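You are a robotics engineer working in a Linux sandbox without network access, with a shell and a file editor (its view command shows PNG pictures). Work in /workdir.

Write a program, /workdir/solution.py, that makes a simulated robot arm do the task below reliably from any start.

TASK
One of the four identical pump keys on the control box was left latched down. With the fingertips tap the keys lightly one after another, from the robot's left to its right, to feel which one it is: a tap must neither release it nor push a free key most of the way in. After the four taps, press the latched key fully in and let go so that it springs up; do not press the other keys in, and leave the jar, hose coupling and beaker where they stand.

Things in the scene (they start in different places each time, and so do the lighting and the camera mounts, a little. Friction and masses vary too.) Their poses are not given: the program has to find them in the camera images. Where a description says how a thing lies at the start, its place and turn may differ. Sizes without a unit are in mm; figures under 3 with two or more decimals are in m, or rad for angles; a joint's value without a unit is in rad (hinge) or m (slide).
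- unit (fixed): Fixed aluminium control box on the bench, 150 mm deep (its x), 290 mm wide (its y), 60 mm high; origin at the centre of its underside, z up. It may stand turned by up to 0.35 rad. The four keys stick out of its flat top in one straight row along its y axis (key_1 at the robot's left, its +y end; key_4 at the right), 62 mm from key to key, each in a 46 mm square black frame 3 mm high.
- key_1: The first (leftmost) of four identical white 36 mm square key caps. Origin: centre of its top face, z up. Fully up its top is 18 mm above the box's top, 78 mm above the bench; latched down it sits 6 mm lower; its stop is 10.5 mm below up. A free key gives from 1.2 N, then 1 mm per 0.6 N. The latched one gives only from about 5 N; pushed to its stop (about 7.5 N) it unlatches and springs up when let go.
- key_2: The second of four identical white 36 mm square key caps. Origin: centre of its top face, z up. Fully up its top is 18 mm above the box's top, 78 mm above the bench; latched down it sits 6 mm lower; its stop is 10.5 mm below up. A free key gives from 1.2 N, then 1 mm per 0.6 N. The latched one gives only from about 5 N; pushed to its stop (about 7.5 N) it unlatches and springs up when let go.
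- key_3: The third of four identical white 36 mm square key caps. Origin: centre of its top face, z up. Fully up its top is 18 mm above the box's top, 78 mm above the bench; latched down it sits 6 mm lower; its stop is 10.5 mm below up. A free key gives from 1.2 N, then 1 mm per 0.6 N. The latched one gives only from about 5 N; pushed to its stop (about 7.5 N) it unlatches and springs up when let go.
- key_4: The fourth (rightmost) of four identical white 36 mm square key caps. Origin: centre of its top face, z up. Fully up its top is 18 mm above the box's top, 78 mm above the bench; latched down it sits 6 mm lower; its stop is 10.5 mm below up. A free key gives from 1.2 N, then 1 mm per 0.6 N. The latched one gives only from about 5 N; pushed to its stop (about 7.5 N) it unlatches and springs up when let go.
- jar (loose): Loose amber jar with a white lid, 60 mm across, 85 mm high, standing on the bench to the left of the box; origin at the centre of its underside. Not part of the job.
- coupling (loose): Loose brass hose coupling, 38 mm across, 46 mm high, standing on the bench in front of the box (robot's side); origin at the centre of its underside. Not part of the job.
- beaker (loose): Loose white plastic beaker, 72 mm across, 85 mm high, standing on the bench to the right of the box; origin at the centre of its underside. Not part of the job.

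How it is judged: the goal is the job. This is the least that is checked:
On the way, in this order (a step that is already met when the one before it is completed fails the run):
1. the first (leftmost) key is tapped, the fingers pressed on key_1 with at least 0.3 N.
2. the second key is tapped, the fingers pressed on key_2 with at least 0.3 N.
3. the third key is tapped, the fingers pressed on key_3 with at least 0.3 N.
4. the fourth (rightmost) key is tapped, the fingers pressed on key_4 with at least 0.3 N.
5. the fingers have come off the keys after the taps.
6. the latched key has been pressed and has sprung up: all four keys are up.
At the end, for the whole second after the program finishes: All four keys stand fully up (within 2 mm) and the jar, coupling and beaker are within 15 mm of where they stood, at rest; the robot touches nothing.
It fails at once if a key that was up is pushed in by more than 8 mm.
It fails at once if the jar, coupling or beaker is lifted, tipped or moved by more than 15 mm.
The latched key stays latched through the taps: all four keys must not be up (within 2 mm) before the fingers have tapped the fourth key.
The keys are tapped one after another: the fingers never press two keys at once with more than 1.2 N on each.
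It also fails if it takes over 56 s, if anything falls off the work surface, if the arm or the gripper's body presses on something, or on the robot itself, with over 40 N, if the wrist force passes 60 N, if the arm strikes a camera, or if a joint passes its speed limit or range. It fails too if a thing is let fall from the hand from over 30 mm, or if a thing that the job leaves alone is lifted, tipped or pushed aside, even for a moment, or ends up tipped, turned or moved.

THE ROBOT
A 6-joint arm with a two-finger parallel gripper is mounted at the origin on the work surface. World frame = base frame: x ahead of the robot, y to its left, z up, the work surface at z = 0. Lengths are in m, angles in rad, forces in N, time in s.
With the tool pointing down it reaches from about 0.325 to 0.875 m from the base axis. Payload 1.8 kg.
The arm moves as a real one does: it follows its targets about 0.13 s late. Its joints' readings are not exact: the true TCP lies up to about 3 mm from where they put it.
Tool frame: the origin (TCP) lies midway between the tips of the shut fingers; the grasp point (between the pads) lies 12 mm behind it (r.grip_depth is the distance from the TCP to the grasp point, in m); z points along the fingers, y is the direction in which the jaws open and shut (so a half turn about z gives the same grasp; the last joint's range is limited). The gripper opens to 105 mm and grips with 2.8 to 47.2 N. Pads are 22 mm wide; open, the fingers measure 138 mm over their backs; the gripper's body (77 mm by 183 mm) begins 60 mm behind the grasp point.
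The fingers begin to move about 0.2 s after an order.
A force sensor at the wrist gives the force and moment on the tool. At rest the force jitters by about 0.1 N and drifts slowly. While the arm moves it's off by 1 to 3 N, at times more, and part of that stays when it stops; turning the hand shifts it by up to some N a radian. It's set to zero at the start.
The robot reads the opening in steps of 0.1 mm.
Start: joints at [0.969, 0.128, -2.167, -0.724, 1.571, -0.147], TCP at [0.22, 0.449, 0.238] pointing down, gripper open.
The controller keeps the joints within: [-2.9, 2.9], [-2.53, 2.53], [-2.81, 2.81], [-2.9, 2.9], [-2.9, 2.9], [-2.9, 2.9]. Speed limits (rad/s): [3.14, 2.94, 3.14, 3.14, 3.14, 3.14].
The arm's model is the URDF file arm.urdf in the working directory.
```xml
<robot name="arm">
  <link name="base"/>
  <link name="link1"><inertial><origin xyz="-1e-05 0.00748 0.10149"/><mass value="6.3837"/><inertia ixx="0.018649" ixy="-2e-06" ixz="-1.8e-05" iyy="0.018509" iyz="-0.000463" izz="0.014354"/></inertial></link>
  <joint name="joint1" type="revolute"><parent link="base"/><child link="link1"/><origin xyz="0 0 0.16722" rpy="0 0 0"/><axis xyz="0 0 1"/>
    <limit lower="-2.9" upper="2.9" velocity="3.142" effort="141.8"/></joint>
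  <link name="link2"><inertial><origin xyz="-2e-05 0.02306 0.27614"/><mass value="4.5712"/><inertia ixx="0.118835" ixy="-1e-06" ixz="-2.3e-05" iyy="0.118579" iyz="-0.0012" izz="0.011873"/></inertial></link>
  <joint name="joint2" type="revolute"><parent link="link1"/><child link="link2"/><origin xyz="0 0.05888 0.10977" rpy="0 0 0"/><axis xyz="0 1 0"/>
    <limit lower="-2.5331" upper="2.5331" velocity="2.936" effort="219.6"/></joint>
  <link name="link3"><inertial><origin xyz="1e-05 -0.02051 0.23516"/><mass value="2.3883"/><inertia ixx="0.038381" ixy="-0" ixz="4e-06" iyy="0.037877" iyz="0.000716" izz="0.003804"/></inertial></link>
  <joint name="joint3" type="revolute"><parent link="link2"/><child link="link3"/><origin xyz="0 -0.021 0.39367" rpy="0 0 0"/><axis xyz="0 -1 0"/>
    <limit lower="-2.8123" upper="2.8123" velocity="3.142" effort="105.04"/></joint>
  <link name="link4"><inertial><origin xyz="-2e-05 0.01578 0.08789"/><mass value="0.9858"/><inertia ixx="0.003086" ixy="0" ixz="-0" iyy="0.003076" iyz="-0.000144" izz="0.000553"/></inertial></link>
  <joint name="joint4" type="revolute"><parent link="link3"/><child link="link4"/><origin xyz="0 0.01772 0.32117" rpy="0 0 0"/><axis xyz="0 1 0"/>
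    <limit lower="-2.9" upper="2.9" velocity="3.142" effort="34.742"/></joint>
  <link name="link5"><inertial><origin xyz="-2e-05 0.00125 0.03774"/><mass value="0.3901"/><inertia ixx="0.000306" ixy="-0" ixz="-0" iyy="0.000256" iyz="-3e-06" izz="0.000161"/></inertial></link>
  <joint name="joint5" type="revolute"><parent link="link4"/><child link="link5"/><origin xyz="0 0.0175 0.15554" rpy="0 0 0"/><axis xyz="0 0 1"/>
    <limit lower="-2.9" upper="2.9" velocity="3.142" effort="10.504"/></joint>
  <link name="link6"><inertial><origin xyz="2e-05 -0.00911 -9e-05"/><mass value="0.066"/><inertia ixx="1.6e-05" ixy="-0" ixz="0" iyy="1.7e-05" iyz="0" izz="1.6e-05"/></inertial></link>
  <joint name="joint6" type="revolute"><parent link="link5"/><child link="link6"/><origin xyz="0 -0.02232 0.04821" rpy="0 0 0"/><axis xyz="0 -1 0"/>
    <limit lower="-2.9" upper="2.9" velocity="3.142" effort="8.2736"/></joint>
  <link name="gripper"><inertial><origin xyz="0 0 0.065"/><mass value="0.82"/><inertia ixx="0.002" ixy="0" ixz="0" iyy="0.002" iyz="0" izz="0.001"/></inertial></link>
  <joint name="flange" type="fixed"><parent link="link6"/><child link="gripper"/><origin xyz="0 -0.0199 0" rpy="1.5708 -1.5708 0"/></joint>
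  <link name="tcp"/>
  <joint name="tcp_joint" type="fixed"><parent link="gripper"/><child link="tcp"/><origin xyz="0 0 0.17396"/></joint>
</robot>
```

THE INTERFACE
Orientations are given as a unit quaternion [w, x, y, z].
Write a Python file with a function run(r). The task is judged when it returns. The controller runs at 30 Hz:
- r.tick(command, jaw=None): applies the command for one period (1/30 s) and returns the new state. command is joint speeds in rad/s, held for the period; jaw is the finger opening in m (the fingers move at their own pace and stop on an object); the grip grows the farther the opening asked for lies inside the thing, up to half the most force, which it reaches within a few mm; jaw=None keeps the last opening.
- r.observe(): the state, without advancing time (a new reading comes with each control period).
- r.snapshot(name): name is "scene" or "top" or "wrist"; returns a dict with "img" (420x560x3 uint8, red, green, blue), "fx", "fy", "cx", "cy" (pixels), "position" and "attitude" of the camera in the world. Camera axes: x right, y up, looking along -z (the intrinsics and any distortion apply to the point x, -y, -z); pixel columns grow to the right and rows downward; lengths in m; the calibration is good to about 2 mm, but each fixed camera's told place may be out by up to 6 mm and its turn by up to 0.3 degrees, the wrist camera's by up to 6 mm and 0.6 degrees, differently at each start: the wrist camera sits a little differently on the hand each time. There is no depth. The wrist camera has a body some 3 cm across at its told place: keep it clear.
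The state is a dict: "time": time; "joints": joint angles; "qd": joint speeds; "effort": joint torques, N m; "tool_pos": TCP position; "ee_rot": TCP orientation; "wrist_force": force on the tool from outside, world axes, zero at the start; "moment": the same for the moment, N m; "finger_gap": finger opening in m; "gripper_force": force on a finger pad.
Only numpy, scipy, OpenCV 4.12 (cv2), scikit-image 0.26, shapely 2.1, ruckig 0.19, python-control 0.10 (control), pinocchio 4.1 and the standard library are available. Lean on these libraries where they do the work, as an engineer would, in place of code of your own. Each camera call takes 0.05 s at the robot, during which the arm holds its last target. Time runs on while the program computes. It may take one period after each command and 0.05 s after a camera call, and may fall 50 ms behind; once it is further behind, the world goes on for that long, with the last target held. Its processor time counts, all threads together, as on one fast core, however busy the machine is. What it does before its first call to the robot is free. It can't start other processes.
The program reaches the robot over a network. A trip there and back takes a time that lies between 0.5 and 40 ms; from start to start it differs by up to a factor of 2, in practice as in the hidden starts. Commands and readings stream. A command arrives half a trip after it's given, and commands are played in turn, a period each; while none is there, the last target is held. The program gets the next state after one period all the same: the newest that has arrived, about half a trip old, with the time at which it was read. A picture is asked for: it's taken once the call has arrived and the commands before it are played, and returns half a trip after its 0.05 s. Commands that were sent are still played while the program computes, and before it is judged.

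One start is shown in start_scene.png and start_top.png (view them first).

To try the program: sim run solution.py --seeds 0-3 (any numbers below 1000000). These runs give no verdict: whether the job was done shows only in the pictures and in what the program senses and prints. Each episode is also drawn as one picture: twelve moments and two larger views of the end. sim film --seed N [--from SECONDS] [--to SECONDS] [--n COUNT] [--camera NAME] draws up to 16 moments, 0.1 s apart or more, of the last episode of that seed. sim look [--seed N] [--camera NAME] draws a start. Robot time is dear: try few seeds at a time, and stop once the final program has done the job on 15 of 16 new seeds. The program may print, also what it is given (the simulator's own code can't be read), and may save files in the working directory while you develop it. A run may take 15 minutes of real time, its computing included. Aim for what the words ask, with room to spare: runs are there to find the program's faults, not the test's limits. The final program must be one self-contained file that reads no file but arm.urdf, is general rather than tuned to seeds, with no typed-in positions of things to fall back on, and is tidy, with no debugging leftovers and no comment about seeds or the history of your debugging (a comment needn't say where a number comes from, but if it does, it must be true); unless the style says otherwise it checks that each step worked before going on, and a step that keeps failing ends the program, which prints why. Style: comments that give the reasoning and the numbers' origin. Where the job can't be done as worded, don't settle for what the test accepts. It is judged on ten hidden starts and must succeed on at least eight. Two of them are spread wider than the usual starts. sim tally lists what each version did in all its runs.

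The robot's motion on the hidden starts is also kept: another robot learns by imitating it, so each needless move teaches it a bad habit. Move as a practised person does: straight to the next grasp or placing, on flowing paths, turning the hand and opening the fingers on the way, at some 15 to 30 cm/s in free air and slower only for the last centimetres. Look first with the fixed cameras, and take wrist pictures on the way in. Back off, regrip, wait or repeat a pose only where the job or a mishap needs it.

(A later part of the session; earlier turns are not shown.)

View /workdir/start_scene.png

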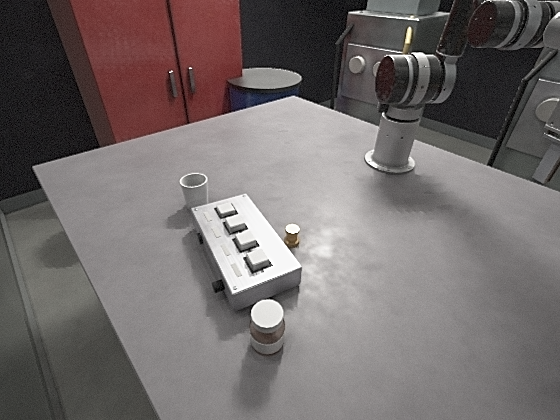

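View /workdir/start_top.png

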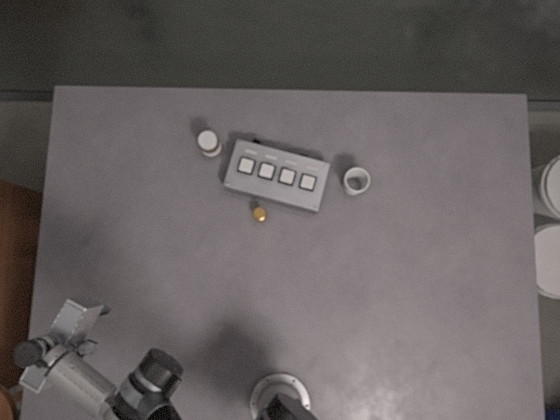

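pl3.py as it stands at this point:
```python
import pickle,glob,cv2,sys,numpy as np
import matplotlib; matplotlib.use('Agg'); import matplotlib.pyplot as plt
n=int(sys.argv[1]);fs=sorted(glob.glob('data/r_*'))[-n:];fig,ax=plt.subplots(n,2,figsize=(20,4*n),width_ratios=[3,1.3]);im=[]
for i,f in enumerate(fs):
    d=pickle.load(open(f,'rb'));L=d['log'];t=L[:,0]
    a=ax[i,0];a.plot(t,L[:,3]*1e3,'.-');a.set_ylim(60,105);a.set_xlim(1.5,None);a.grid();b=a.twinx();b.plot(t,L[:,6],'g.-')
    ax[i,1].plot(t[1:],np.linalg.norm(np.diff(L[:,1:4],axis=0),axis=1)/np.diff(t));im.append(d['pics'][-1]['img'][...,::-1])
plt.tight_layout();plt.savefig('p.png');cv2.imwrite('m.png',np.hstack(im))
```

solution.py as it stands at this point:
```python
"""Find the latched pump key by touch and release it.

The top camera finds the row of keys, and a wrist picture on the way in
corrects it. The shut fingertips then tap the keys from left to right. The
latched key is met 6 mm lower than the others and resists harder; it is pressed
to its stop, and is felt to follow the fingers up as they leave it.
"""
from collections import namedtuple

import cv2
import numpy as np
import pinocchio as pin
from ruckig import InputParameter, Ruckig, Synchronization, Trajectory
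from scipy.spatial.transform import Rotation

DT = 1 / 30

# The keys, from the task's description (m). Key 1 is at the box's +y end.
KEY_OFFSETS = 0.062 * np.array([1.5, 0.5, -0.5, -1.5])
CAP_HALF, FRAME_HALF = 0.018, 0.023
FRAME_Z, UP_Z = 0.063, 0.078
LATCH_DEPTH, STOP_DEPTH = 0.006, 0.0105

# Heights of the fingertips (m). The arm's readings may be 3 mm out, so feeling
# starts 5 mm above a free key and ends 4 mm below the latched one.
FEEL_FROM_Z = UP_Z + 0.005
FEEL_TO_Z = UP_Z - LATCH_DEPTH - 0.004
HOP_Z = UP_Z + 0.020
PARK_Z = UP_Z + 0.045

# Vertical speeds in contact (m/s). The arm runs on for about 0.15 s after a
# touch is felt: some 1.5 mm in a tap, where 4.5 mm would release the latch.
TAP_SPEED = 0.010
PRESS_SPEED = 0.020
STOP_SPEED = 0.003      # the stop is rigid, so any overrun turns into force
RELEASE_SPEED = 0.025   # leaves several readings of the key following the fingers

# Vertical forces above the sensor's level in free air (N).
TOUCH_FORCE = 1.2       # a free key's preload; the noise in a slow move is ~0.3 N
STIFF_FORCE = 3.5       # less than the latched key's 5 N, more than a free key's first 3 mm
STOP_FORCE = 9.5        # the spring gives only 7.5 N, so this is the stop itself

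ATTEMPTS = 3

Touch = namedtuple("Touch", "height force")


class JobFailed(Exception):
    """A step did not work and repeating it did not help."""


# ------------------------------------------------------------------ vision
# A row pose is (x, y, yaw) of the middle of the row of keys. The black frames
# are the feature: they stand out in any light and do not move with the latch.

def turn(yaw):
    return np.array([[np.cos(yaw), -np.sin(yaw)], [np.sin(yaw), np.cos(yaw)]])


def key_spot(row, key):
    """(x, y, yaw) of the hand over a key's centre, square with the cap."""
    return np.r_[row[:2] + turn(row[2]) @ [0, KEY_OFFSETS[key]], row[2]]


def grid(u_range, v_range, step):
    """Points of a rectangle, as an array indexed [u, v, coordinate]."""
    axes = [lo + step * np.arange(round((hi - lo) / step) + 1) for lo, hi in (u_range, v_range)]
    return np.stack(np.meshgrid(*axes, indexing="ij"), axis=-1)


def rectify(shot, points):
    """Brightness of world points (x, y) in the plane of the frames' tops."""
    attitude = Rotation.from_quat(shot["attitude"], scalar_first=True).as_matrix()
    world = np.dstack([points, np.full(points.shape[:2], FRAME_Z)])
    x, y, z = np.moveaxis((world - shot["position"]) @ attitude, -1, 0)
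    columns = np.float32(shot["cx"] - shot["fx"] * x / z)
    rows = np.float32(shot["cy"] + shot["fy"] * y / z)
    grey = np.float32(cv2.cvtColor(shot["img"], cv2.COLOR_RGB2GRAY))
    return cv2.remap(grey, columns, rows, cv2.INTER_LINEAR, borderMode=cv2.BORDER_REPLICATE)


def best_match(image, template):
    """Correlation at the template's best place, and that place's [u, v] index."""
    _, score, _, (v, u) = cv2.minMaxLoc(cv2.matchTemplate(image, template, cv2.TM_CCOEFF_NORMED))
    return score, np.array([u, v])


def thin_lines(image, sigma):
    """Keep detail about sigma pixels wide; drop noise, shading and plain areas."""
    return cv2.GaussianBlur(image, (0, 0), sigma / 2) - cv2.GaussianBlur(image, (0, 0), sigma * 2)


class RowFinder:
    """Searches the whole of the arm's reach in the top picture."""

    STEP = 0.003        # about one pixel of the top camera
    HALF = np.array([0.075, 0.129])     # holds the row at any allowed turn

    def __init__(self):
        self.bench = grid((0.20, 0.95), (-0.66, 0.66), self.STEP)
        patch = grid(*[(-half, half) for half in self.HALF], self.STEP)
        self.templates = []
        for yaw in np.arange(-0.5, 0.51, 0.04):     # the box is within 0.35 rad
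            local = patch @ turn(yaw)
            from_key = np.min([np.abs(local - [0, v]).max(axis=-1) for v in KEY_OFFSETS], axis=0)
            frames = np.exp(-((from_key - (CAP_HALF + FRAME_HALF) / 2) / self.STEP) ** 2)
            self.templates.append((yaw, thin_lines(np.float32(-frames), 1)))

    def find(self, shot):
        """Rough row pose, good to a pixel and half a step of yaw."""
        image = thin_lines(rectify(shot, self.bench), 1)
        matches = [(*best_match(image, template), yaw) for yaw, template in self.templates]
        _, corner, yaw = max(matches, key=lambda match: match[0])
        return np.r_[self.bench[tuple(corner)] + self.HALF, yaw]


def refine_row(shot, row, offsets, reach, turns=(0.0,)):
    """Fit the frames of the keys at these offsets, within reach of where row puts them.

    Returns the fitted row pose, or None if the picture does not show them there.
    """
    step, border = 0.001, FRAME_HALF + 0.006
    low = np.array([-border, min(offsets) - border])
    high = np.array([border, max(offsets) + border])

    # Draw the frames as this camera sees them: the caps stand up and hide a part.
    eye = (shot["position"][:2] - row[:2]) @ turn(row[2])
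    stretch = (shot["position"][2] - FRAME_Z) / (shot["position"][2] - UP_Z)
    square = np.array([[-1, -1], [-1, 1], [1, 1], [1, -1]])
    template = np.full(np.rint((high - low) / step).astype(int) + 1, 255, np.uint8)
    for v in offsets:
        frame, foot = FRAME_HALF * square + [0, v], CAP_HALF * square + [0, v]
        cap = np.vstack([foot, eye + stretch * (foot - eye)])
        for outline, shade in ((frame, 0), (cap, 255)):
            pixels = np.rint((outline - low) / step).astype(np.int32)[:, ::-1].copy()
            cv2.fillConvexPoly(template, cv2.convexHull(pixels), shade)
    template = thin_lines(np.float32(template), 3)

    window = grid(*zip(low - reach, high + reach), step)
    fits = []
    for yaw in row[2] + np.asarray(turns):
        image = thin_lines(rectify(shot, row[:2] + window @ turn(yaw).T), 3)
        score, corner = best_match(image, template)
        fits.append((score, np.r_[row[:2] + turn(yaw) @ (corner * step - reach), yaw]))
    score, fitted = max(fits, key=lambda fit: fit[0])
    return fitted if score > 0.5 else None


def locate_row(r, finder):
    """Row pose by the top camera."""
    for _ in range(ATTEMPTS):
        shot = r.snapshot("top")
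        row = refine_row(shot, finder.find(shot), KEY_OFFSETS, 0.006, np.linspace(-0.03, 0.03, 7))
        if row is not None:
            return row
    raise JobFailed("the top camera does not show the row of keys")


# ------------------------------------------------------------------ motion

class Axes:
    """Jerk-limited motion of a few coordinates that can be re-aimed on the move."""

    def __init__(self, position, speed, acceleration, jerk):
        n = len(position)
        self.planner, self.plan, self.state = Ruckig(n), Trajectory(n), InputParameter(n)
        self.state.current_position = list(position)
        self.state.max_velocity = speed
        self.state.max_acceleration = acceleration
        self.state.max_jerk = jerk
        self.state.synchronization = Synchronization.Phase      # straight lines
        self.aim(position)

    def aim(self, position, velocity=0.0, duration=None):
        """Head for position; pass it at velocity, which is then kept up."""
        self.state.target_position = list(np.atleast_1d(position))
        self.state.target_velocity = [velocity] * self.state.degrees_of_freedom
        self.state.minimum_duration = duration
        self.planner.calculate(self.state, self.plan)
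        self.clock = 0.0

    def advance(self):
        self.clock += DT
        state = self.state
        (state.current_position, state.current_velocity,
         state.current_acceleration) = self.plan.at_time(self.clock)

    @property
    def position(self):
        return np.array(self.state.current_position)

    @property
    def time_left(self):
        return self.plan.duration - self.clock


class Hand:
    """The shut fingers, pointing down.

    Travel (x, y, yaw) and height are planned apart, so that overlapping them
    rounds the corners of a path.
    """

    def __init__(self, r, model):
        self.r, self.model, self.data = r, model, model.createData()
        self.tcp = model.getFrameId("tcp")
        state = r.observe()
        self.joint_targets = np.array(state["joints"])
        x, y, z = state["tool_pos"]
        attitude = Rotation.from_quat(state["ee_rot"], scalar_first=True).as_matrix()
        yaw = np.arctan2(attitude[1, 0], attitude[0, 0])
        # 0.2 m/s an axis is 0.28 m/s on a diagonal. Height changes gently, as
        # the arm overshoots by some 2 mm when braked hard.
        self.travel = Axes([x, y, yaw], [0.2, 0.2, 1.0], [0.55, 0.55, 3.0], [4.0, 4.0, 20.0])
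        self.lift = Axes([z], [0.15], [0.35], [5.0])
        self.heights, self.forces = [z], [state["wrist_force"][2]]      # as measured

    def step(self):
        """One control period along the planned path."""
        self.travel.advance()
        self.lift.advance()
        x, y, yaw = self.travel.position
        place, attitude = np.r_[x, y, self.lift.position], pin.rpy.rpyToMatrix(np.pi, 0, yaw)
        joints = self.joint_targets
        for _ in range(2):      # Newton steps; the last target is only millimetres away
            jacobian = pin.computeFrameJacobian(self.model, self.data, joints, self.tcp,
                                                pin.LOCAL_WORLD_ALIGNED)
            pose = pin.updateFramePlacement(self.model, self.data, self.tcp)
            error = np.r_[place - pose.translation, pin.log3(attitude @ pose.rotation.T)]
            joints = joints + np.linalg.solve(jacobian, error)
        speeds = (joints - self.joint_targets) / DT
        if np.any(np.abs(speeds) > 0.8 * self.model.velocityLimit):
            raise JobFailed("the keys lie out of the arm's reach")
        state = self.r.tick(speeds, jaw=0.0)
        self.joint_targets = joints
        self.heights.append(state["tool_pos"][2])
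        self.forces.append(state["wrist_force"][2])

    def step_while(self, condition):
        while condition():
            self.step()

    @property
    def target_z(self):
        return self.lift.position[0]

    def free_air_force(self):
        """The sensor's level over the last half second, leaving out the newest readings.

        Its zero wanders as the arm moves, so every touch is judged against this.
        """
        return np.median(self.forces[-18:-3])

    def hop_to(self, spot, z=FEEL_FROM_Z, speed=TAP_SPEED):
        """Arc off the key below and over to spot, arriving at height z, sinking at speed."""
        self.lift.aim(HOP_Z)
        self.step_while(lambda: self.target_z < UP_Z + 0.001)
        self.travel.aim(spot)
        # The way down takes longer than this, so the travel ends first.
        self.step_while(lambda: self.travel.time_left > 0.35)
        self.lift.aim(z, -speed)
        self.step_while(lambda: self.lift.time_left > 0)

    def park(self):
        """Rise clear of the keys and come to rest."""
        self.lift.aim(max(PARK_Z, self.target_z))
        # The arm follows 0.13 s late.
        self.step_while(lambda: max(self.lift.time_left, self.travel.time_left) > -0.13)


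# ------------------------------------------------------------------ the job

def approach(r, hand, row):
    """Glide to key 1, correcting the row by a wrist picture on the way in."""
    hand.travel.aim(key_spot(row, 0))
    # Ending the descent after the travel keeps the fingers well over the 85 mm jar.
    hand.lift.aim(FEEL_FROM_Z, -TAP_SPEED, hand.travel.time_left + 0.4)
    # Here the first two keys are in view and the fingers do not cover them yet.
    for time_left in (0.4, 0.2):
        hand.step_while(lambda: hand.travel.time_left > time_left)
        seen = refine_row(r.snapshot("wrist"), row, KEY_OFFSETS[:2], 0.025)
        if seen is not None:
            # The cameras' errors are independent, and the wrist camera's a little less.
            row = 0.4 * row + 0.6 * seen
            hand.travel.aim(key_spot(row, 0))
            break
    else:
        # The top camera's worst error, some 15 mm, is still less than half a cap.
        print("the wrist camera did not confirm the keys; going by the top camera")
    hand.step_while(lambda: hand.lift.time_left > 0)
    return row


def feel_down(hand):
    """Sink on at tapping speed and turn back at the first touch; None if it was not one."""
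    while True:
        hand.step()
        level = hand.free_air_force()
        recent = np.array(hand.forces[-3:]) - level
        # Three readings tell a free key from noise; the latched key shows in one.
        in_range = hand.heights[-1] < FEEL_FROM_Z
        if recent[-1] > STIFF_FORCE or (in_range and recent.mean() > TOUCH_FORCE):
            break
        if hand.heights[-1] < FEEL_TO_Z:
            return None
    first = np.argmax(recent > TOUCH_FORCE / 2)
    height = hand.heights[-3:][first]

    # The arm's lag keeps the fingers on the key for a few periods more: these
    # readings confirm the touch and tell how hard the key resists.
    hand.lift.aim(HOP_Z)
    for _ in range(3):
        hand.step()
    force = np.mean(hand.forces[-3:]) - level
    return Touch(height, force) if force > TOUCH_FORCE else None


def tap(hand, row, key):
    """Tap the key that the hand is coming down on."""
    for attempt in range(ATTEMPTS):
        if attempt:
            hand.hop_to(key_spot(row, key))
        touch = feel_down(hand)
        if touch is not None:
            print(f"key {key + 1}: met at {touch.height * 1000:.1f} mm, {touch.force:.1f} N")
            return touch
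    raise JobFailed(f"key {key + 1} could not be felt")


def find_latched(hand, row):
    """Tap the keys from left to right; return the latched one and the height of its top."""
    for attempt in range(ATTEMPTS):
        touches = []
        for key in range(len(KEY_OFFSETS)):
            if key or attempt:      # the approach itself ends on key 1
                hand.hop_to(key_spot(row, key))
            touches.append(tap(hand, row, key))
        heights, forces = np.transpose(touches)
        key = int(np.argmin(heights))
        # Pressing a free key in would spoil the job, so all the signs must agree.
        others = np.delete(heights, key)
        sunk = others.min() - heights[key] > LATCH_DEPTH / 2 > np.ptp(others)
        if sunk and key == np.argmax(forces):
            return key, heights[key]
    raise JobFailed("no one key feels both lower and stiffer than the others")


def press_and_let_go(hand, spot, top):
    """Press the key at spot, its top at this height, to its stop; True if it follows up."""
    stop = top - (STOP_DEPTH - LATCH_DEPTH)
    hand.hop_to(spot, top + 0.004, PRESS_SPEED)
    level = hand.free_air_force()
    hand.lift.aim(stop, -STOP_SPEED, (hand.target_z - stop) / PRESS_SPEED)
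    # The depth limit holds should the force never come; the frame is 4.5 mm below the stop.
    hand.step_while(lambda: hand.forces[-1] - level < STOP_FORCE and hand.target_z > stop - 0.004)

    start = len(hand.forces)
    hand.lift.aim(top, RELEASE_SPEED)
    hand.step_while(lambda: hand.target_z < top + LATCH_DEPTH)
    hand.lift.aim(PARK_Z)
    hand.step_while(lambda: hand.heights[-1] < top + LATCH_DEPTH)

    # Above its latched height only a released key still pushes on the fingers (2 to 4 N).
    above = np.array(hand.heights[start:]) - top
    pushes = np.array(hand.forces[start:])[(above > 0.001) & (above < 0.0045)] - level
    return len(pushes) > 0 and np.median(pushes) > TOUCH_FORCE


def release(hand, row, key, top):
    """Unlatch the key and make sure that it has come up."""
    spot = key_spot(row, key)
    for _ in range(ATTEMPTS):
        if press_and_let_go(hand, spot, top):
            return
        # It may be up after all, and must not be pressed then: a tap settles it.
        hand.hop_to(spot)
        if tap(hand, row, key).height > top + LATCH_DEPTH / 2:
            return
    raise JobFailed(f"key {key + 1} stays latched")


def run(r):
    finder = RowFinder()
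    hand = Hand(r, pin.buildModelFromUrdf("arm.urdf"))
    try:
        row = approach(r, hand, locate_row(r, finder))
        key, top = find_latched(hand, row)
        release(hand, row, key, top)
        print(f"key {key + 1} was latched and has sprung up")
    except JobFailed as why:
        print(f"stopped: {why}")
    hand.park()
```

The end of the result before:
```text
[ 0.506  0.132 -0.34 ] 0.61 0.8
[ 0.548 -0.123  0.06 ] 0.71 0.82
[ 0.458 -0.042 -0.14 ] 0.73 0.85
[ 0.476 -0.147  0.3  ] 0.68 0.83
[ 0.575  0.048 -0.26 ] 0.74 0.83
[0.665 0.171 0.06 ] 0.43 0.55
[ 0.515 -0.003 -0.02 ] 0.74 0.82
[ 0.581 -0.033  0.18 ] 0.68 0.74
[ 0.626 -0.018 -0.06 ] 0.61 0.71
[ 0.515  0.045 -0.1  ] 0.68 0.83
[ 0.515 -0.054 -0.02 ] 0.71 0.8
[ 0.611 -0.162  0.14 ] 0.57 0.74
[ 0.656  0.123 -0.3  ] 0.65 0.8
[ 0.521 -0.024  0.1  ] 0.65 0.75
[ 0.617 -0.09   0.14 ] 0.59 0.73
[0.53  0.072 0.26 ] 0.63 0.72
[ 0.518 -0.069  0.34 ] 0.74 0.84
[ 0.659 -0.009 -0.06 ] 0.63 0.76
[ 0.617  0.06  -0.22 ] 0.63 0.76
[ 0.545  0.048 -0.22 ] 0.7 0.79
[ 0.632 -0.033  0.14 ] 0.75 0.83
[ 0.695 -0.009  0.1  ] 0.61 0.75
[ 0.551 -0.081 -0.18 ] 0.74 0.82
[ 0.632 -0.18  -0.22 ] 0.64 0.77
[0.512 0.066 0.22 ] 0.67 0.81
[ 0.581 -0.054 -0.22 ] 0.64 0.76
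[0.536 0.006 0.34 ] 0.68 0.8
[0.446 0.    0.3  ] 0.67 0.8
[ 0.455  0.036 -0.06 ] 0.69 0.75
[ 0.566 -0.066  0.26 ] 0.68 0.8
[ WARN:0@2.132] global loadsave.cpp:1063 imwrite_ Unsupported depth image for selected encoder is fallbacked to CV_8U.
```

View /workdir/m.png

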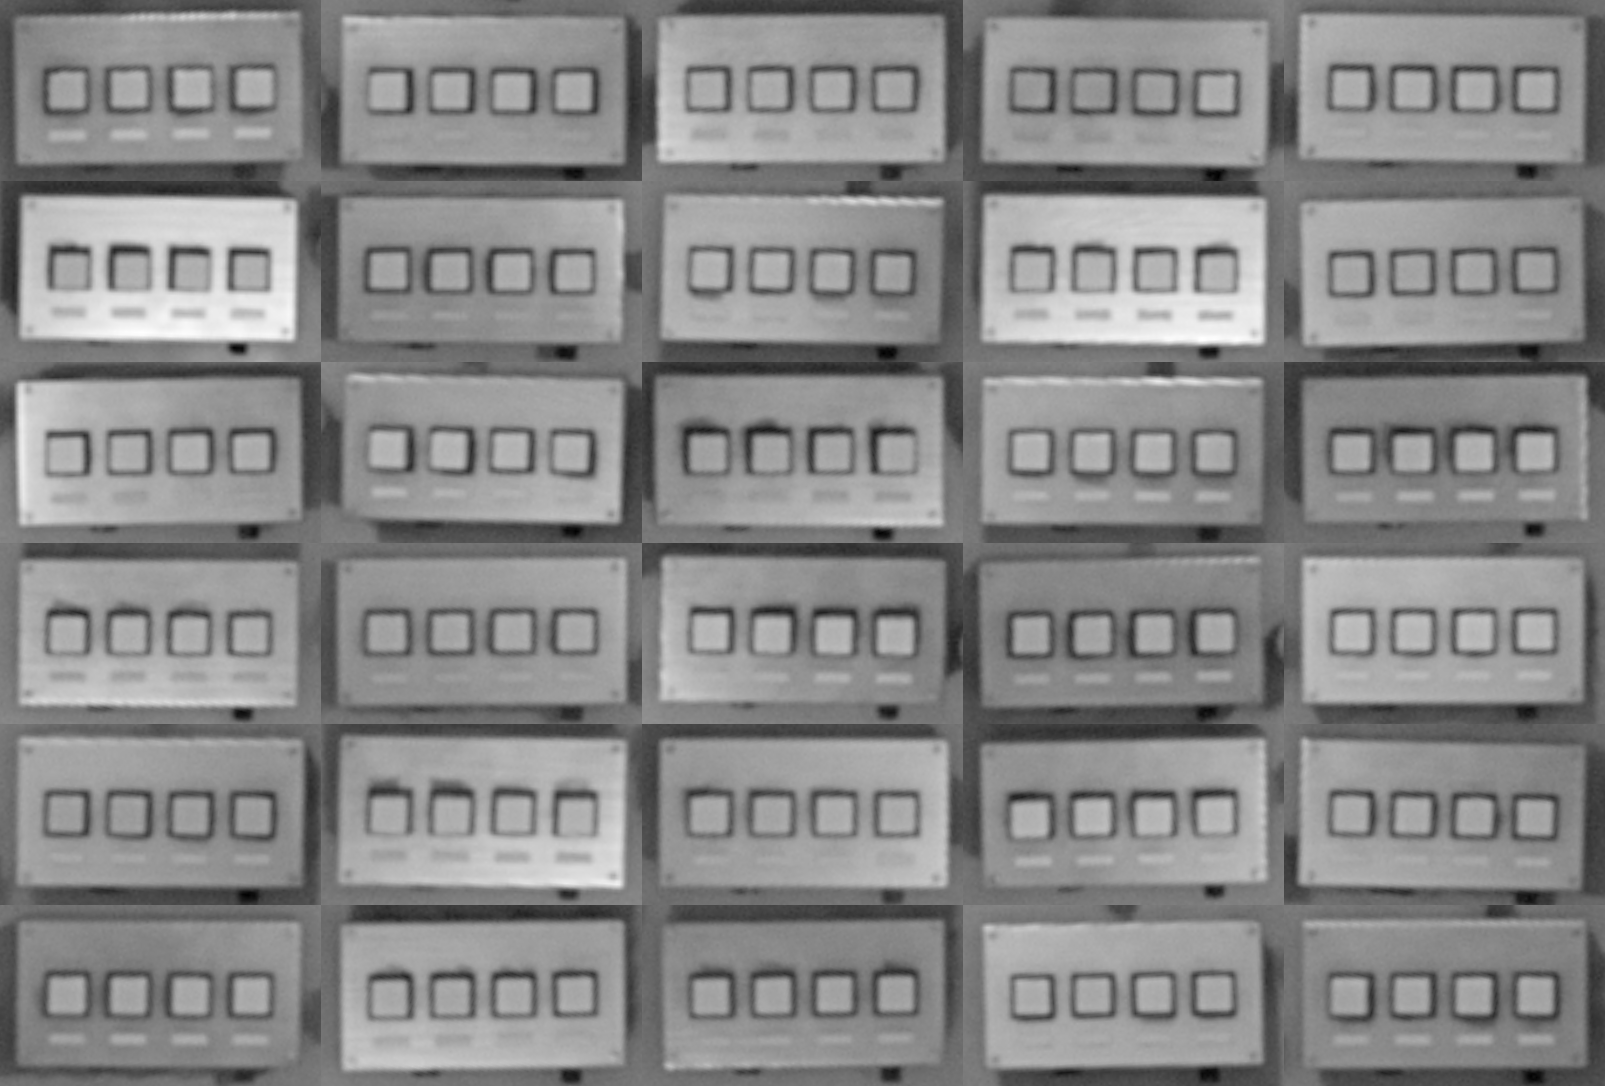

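```bash
cd /workdir; cat > tv3.py <<'E'
import pickle,glob,numpy as np,cv2,time
import solution as S
bm=S.best_match;sc=[];maps=[]
def b(i,t):
    maps.append(cv2.matchTemplate(i,t,cv2.TM_CCOEFF_NORMED));r=bm(i,t);sc.append(r[0]);return r
S.best_match=b
old=S.thin_lines
def bh(image,sigma):
    k=4*sigma+1
    return old(cv2.morphologyEx(cv2.GaussianBlur(image,(0,0),sigma/2),cv2.MORPH_BLACKHAT,np.ones((k,k),np.uint8)),sigma)
for fn in(old,bh):
    S.thin_lines=fn
    F=S.RowFinder();c=pickle.load(open(sorted(glob.glob('data/g_*'))[0],'rb'))['top'];T=[]
    for f in open('looks.txt').read().split():
        c['img']=cv2.imread(f)[...,::-1].copy();sc.clear();maps.clear()
        r0=F.find(c);m=max(sc);M=np.max(maps,0);u,v=np.unravel_index(M.argmax(),M.shape);M[u-5:u+6,v-5:v+6]=0
        sc.clear();r=S.refine_row(c,r0,S.KEY_OFFSETS,.006,np.linspace(-.03,.03,7));a=max(sc)
        S.refine_row(c,r+[.1,0,0],S.KEY_OFFSETS,.025)
        T.append([m,M.max()/m,a,sc[-1]])
    T=np.array(T);print(T.min(0).round(2),T.mean(0).round(2),T.max(0).round(2))
    for f in sorted(glob.glob('data/r_*')):
        p=pickle.load(open(f,'rb'))['pics'];r=S.refine_row(p[0],F.find(p[0]),S.KEY_OFFSETS,.006,np.linspace(-.03,.03,7));w=S.refine_row(p[1],r,S.KEY_OFFSETS[:2],.025);a=sc[-1]
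        S.refine_row(p[1],r+[.06,0,0],S.KEY_OFFSETS[:2],.025)
        print(r.round(4),((w-r)*1e3).round(1),round(a,2),round(sc[-1],2))
E
python3 tv3.py
```

View /workdir/pics/film_11_7.png

```text
[0.43 0.76 0.55 0.32] [0.66 0.82 0.78 0.38] [0.75 0.88 0.85 0.42]
[ 0.589  -0.0297 -0.3   ] [5.  2.6 0. ] 0.74 0.52
[ 0.605 -0.072  0.06 ] [-3.3  4.8  0. ] 0.83 0.58
[ 0.5461  0.0066 -0.29  ] [-10.7  -1.    0. ] 0.78 0.51
[ 0.5488  0.1339 -0.16  ] [ 1.  -0.2  0. ] 0.85 0.52
[ 0.6559  0.047  -0.08  ] [-2.1 -0.8  0. ] 0.89 0.59
[ 0.6618  0.113  -0.19  ] [-5.5  3.1  0. ] 0.81 0.55
[0.48 0.82 0.58 0.28] [0.74 0.9  0.84 0.37] [0.85 1.   0.92 0.46]
[ 0.589  -0.0297 -0.3   ] [5.  2.6 0. ] 0.82 0.54
[ 0.6051 -0.073   0.06  ] [-3.4  5.8  0. ] 0.92 0.6
[ 0.546   0.0057 -0.29  ] [-10.2   0.9   0. ] 0.91 0.55
[ 0.5493  0.1338 -0.16  ] [ 1.  -0.2  0. ] 0.87 0.56
[ 0.6559  0.047  -0.08  ] [-2.1 -0.8  0. ] 0.93 0.6
[ 0.6618  0.113  -0.19  ] [-5.5  3.1  0. ] 0.89 0.59
```

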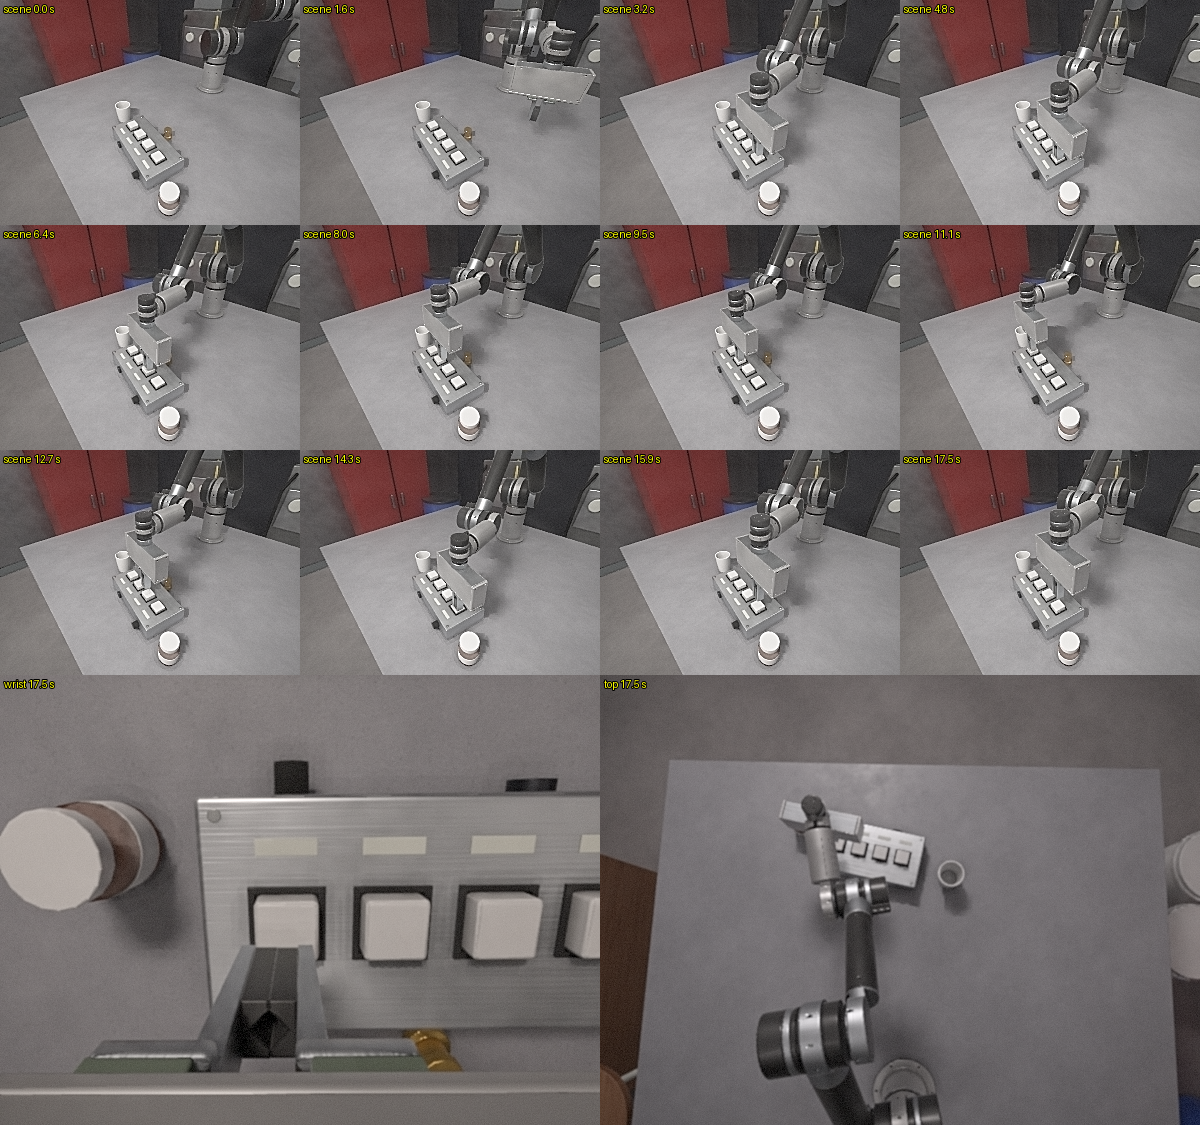

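```bash
cd /workdir; python3 - <<'E'
s=open('solution.py').read()
def rep(a,b):
    global s
    assert s.count(a)==1,a
    s=s.replace(a,b)
a=s.index("class RowFinder");b=s.index("def refine_row")
s=s[:a]+'''def search_row(shot):
    """Rough row pose from a search of the arm's whole reach, or None if there is no row."""
    step, half = 0.003, 0.030       # about a pixel of the top camera; half a key's patch
    bench = grid((0.20, 0.95), (-0.66, 0.66), step)
    image = thin_lines(rectify(shot, bench), 1)
    patch = grid((-half, half), (-half, half), step)
    best_score, best_row = 0.3, None
    for yaw in np.arange(-0.5, 0.51, 0.04):     # the box is turned by 0.35 rad at most
        from_centre = np.abs(patch @ turn(yaw)).max(axis=-1)
        frame = np.exp(-((from_centre - (CAP_HALF + FRAME_HALF) / 2) / step) ** 2)
        likeness = cv2.matchTemplate(image, thin_lines(np.float32(-frame), 1), cv2.TM_CCOEFF_NORMED)
        # A row is as good as its worst key, so that three keys and an edge cannot pass for it.
        shifts = np.rint(np.outer(KEY_OFFSETS, turn(yaw)[:, 1]) / step).astype(int)
        worst = np.min([np.roll(likeness, -shift, axis=(0, 1)) for shift in shifts], axis=0)
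        _, score, _, (v, u) = cv2.minMaxLoc(worst)
        if score > best_score:
            best_score, best_row = score, np.r_[bench[u, v] + half, yaw]
    return best_row


'''+s[b:]
a=s.index("def best_match");b=s.index("def thin_lines")
s=s[:a]+s[b:]
rep('''        score, corner = best_match(image, template)
        fits.append((score, np.r_[row[:2] + turn(yaw) @ (corner * step - reach), yaw]))
''','''        _, score, _, (v, u) = cv2.minMaxLoc(cv2.matchTemplate(image, template, cv2.TM_CCOEFF_NORMED))
        shift = step * np.array([u, v]) - reach
        fits.append((score, np.r_[row[:2] + turn(yaw) @ shift, yaw]))
''')
rep("    return fitted if score > 0.5 else None","    # A true fit correlates at about 0.8, and at 0.55 under glare.\n    return fitted if score > 0.4 else None")
rep("def locate_row(r, finder)","def locate_row(r)")
rep('''        row = refine_row(shot, finder.find(shot), KEY_OFFSETS, 0.006, np.linspace(-0.03, 0.03, 7))
''','''        row = search_row(shot)
        if row is not None:
            row = refine_row(shot, row, KEY_OFFSETS, 0.006, np.linspace(-0.04, 0.04, 9))
''')
rep("    finder = RowFinder()\n","")
rep("locate_row(r, finder))","locate_row(r))")
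rep("time_left > 0.35)","time_left > 0.43)")
open('solution.py','w').write(s)
E
cat > tv4.py <<'E'
import pickle,glob,numpy as np,cv2,time
import solution as S
mm=cv2.minMaxLoc;maps=[]
def m(x): maps.append(x);return mm(x)
cv2.minMaxLoc=m
c=pickle.load(open(sorted(glob.glob('data/g_*'))[0],'rb'))['top']
for f in open('looks.txt').read().split():
    c['img']=cv2.imread(f)[...,::-1].copy();maps.clear();t=time.process_time()
    r0=S.search_row(c);t=time.process_time()-t;M=np.max(maps,0);a=M.max();u,v=np.unravel_index(M.argmax(),M.shape);M[u-5:u+6,v-5:v+6]=0
    r=S.refine_row(c,r0,S.KEY_OFFSETS,.006,np.linspace(-.04,.04,9))
    print(r0.round(3),((r-r0)*1e3).round(),round(a,2),round(M.max(),2),round(t,3))
E
python3 tv4.py
```

```text
[ 0.506  0.132 -0.34 ] [-1. -1. 10.] 0.64 0.37 0.158
[ 0.548 -0.123  0.06 ] [-0.  1.  0.] 0.68 0.35 0.04
[ 0.458 -0.042 -0.14 ] [-1. -1.  0.] 0.61 0.41 0.043
[ 0.476 -0.147  0.3  ] [  1.   1. -20.] 0.7 0.36 0.048
[ 0.575  0.048 -0.26 ] [ -1.  -1. -10.] 0.73 0.39 0.04
[0.665 0.171 0.06 ] [ -0.   1. -10.] 0.47 0.29 0.043
[ 0.515 -0.003 -0.02 ] [ -0.  -1. -10.] 0.69 0.4 0.043
[ 0.581 -0.033  0.18 ] [  0.  -1. -20.] 0.52 0.27 0.044
[ 0.626 -0.018 -0.06 ] [ -1.   1. -10.] 0.67 0.39 0.043
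[ 0.515  0.045 -0.1  ] [ 1. -1. 20.] 0.72 0.37 0.042
[ 0.515 -0.054 -0.02 ] [ 0. -1. 20.] 0.6 0.33 0.039
[ 0.611 -0.162  0.14 ] [ -2.  -1. -20.] 0.51 0.38 0.04
[ 0.656  0.123 -0.3  ] [-2. -2.  0.] 0.64 0.36 0.039
[ 0.521 -0.024  0.1  ] [0. 0. 0.] 0.64 0.46 0.039
[ 0.617 -0.093  0.14 ] [-1.  2. 10.] 0.44 0.34 0.04
[0.53  0.072 0.26 ] [  0.  -1. -10.] 0.56 0.34 0.042
[ 0.518 -0.069  0.34 ] [-1. -0.  0.] 0.6 0.35 0.044
[ 0.659 -0.009 -0.06 ] [ -1.   1. -10.] 0.62 0.43 0.044
[ 0.617  0.06  -0.18 ] [ -0.  -1. -30.] 0.64 0.38 0.048
[ 0.542  0.048 -0.22 ] [ 1. -0.  0.] 0.67 0.4 0.044
[ 0.632 -0.033  0.14 ] [  0.  -1. -10.] 0.75 0.38 0.045
[ 0.695 -0.009  0.1  ] [ -1.   1. -10.] 0.69 0.43 0.046
[ 0.551 -0.081 -0.18 ] [-1.  1.  0.] 0.64 0.37 0.044
[ 0.632 -0.18  -0.18 ] [  1.  -0. -20.] 0.62 0.44 0.046
[0.512 0.066 0.18 ] [ 1. -1. 20.] 0.78 0.39 0.042
[ 0.581 -0.054 -0.22 ] [ -1.  -1. -10.] 0.66 0.34 0.045
[0.536 0.009 0.38 ] [ -1.  -1. -20.] 0.69 0.34 0.043
[ 0.446 -0.     0.34 ] [ -1.   1. -30.] 0.6 0.32 0.043
[ 0.455  0.036 -0.02 ] [  0.   0. -20.] 0.71 0.33 0.044
[ 0.566 -0.066  0.26 ] [ 0. -1.  0.] 0.61 0.37 0.044
```

```bash
cd /workdir; cat > tv5.py <<'E'
import pickle,glob,numpy as np,cv2
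import solution as S
from solution import *
c=pickle.load(open(sorted(glob.glob('data/g_*'))[0],'rb'))['top']
step=.003;bench=grid((.2,.95),(-.66,.66),step)
for half,w,sg in((.03,0,1),(.03,.5,1),(.027,.5,1),(.027,0,1),(.03,.5,1.4),(.03,0,1.4)):
  T=[];patch=grid((-half,half),(-half,half),step)
  for f in open('looks.txt').read().split():
    c['img']=cv2.imread(f)[...,::-1].copy();image=thin_lines(rectify(c,bench),sg);Ms=[]
    for yaw in np.arange(-0.5, 0.51, 0.04):
        fc=np.abs(patch @ turn(yaw)).max(axis=-1);fr=np.exp(-((fc-.0205)/step)**2)
        l=cv2.matchTemplate(image,thin_lines(np.float32(-fr),sg),cv2.TM_CCOEFF_NORMED)
        A=np.array([np.roll(l,-s,axis=(0,1)) for s in np.rint(np.outer(KEY_OFFSETS,turn(yaw)[:,1])/step).astype(int)])
        Ms.append((1-w)*A.min(0)+w*A.mean(0))
    M=np.max(Ms,0);a=M.max();u,v=np.unravel_index(M.argmax(),M.shape);M[u-5:u+6,v-5:v+6]=0
    u2,v2=np.unravel_index(M.argmax(),M.shape);T.append([a,M.max(),M.max()/a,u2-u,v2-v])
  T=np.array(T);print(half,w,sg,T.min(0)[:3].round(2),T.mean(0)[:3].round(2),T.max(0)[:3].round(2),T[np.argsort(-T[:,2])[:4],3:].tolist())
E
python3 tv5.py
```

```text
0.03 0 1 [0.44 0.27 0.47] [0.64 0.37 0.59] [0.78 0.46 0.77] [[-14.0, -1.0], [-14.0, -3.0], [-14.0, -1.0], [-13.0, 2.0]]
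0.03 0.5 1 [0.49 0.32 0.46] [0.68 0.38 0.57] [0.79 0.46 0.72] [[-14.0, -1.0], [-14.0, 1.0], [-14.0, -2.0], [-14.0, -1.0]]
0.027 0.5 1 [0.42 0.32 0.5 ] [0.63 0.39 0.63] [0.74 0.48 0.79] [[-14.0, -3.0], [-14.0, -1.0], [-14.0, -1.0], [-14.0, 1.0]]
0.027 0 1 [0.39 0.28 0.51] [0.59 0.38 0.65] [0.73 0.47 0.9 ] [[-14.0, -3.0], [-14.0, -1.0], [-14.0, -1.0], [-13.0, -5.0]]
0.03 0.5 1.4 [0.48 0.34 0.46] [0.71 0.39 0.56] [0.82 0.46 0.71] [[-14.0, -1.0], [-14.0, 1.0], [-14.0, -1.0], [-13.0, 2.0]]
0.03 0 1.4 [0.44 0.32 0.43] [0.67 0.38 0.57] [0.79 0.45 0.74] [[-14.0, 0.0], [-14.0, -1.0], [-14.0, 1.0], [-13.0, 2.0]]
```

```bash
cd /workdir; python3 - <<'E'
s=open('solution.py').read()
def rep(a,b):
    global s
    assert s.count(a)==1,a
    s=s.replace(a,b)
rep("thin_lines(rectify(shot, bench), 1)","thin_lines(rectify(shot, bench), 1.4)")
rep('''        likeness = cv2.matchTemplate(image, thin_lines(np.float32(-frame), 1), cv2.TM_CCOEFF_NORMED)
        # A row is as good as its worst key, so that three keys and an edge cannot pass for it.
''','''        template = thin_lines(np.float32(-frame), 1.4)
        likeness = cv2.matchTemplate(image, template, cv2.TM_CCOEFF_NORMED)
''')
rep('''        worst = np.min([np.roll(likeness, -shift, axis=(0, 1)) for shift in shifts], axis=0)
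        _, score, _, (v, u) = cv2.minMaxLoc(worst)
''','''        keys = np.array([np.roll(likeness, -shift, axis=(0, 1)) for shift in shifts])
        # The worst key makes half the score, so that three keys and an edge cannot pass for the row.
        _, score, _, (v, u) = cv2.minMaxLoc((keys.min(axis=0) + keys.mean(axis=0)) / 2)
''')
rep("best_score, best_row = 0.3, None","best_score, best_row = 0.35, None   # a true row scores 0.5 to 0.8")
open('solution.py','w').write(s)
E
python3 tv4.py | awk '{print}' | tail -30 | cut -c1-70 | head -8
cat > inj.txt <<'E'

_fd=feel_down;_pr=press_and_let_go;N=[0,0]
def feel_down(h):
    N[0]+=1;t=_fd(h)
    if N[0]==2: print('inject: lost touch');return None
    return t
def press_and_let_go(h,spot,top):
    global STOP_FORCE
    N[1]+=1;STOP_FORCE=4 if N[1]==1 else 9.5
    o=_pr(h,spot,top);print('press',N[1],o);return False if N[1]==2 else o
E
cat solution.py wrap.txt inj.txt > dev.py; sim run dev.py --seeds 105;  cat solution.py wrap.txt > dev.py; sim run dev.py --seeds 123; python3 pl3.py 2
```

View /workdir/p.png

```text
[ 0.506  0.132 -0.34 ] [-1. -1. 10.] 0.68 0.42 0.155
[ 0.548 -0.123  0.06 ] [-0.  1.  0.] 0.73 0.42 0.047
[ 0.458 -0.042 -0.14 ] [-1. -1.  0.] 0.76 0.38 0.046
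[ 0.476 -0.147  0.3  ] [  1.   1. -20.] 0.79 0.37 0.049
[ 0.575  0.048 -0.26 ] [ -1.  -1. -10.] 0.78 0.37 0.046
[0.665 0.171 0.06 ] [ -0.   1. -10.] 0.58 0.38 0.045
[ 0.515 -0.006 -0.02 ] [  0.   2. -10.] 0.74 0.37 0.048
[ 0.581 -0.033  0.18 ] [  0.  -1. -20.] 0.67 0.34 0.049
seed 105: ran (26.1 s)
  peaks (forces smoothed over 0.04 s; joint_speed as a share of its limit): {'wrist_N': 17.86, 'joint_speed': 0.17}
  printed:
    fit (array([ 0.673,  0.193, -0.   ]), array([  2.,   1., -20.]))
    fit (array([ 0.664,  0.179, -0.   ]), array([ -9., -14.,   0.]))
    key 1: met at 70.1 mm, 5.3 N
    inject: lost touch
    key 2: met at 76.2 mm, 2.2 N
    key 3: met at 76.2 mm, 2.1 N
    key 4: met at 76.1 mm, 2.0 N
    press 1 False
    key 1: met at 70.1 mm, 5.6 N
    press 2 True
    key 1: met at 76.0 mm, 2.0 N
    key 1 was latched and has sprung up
seed 105 drawn, picture: /workdir/pics/film_12_105.png
1 run
seed 123: ran (16.77 s)
  peaks (forces smoothed over 0.04 s; joint_speed as a share of its limit): {'wrist_N': 16.76, 'joint_speed': 0.19}
  printed:
    fit (array([ 0.6502, -0.161 , -0.22  ]), array([0.2, 1. , 0. ]))
    fit (array([ 0.6423, -0.1644, -0.22  ]), array([-7.9, -3.4,  0. ]))
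    key 1: met at 76.2 mm, 2.0 N
    key 2: met at 76.1 mm, 2.2 N
    key 3: met at 70.2 mm, 5.1 N
    key 4: met at 76.1 mm, 2.4 N
    key 3 was latched and has sprung up
seed 123 drawn, picture: /workdir/pics/film_13_123.png
1 run
```

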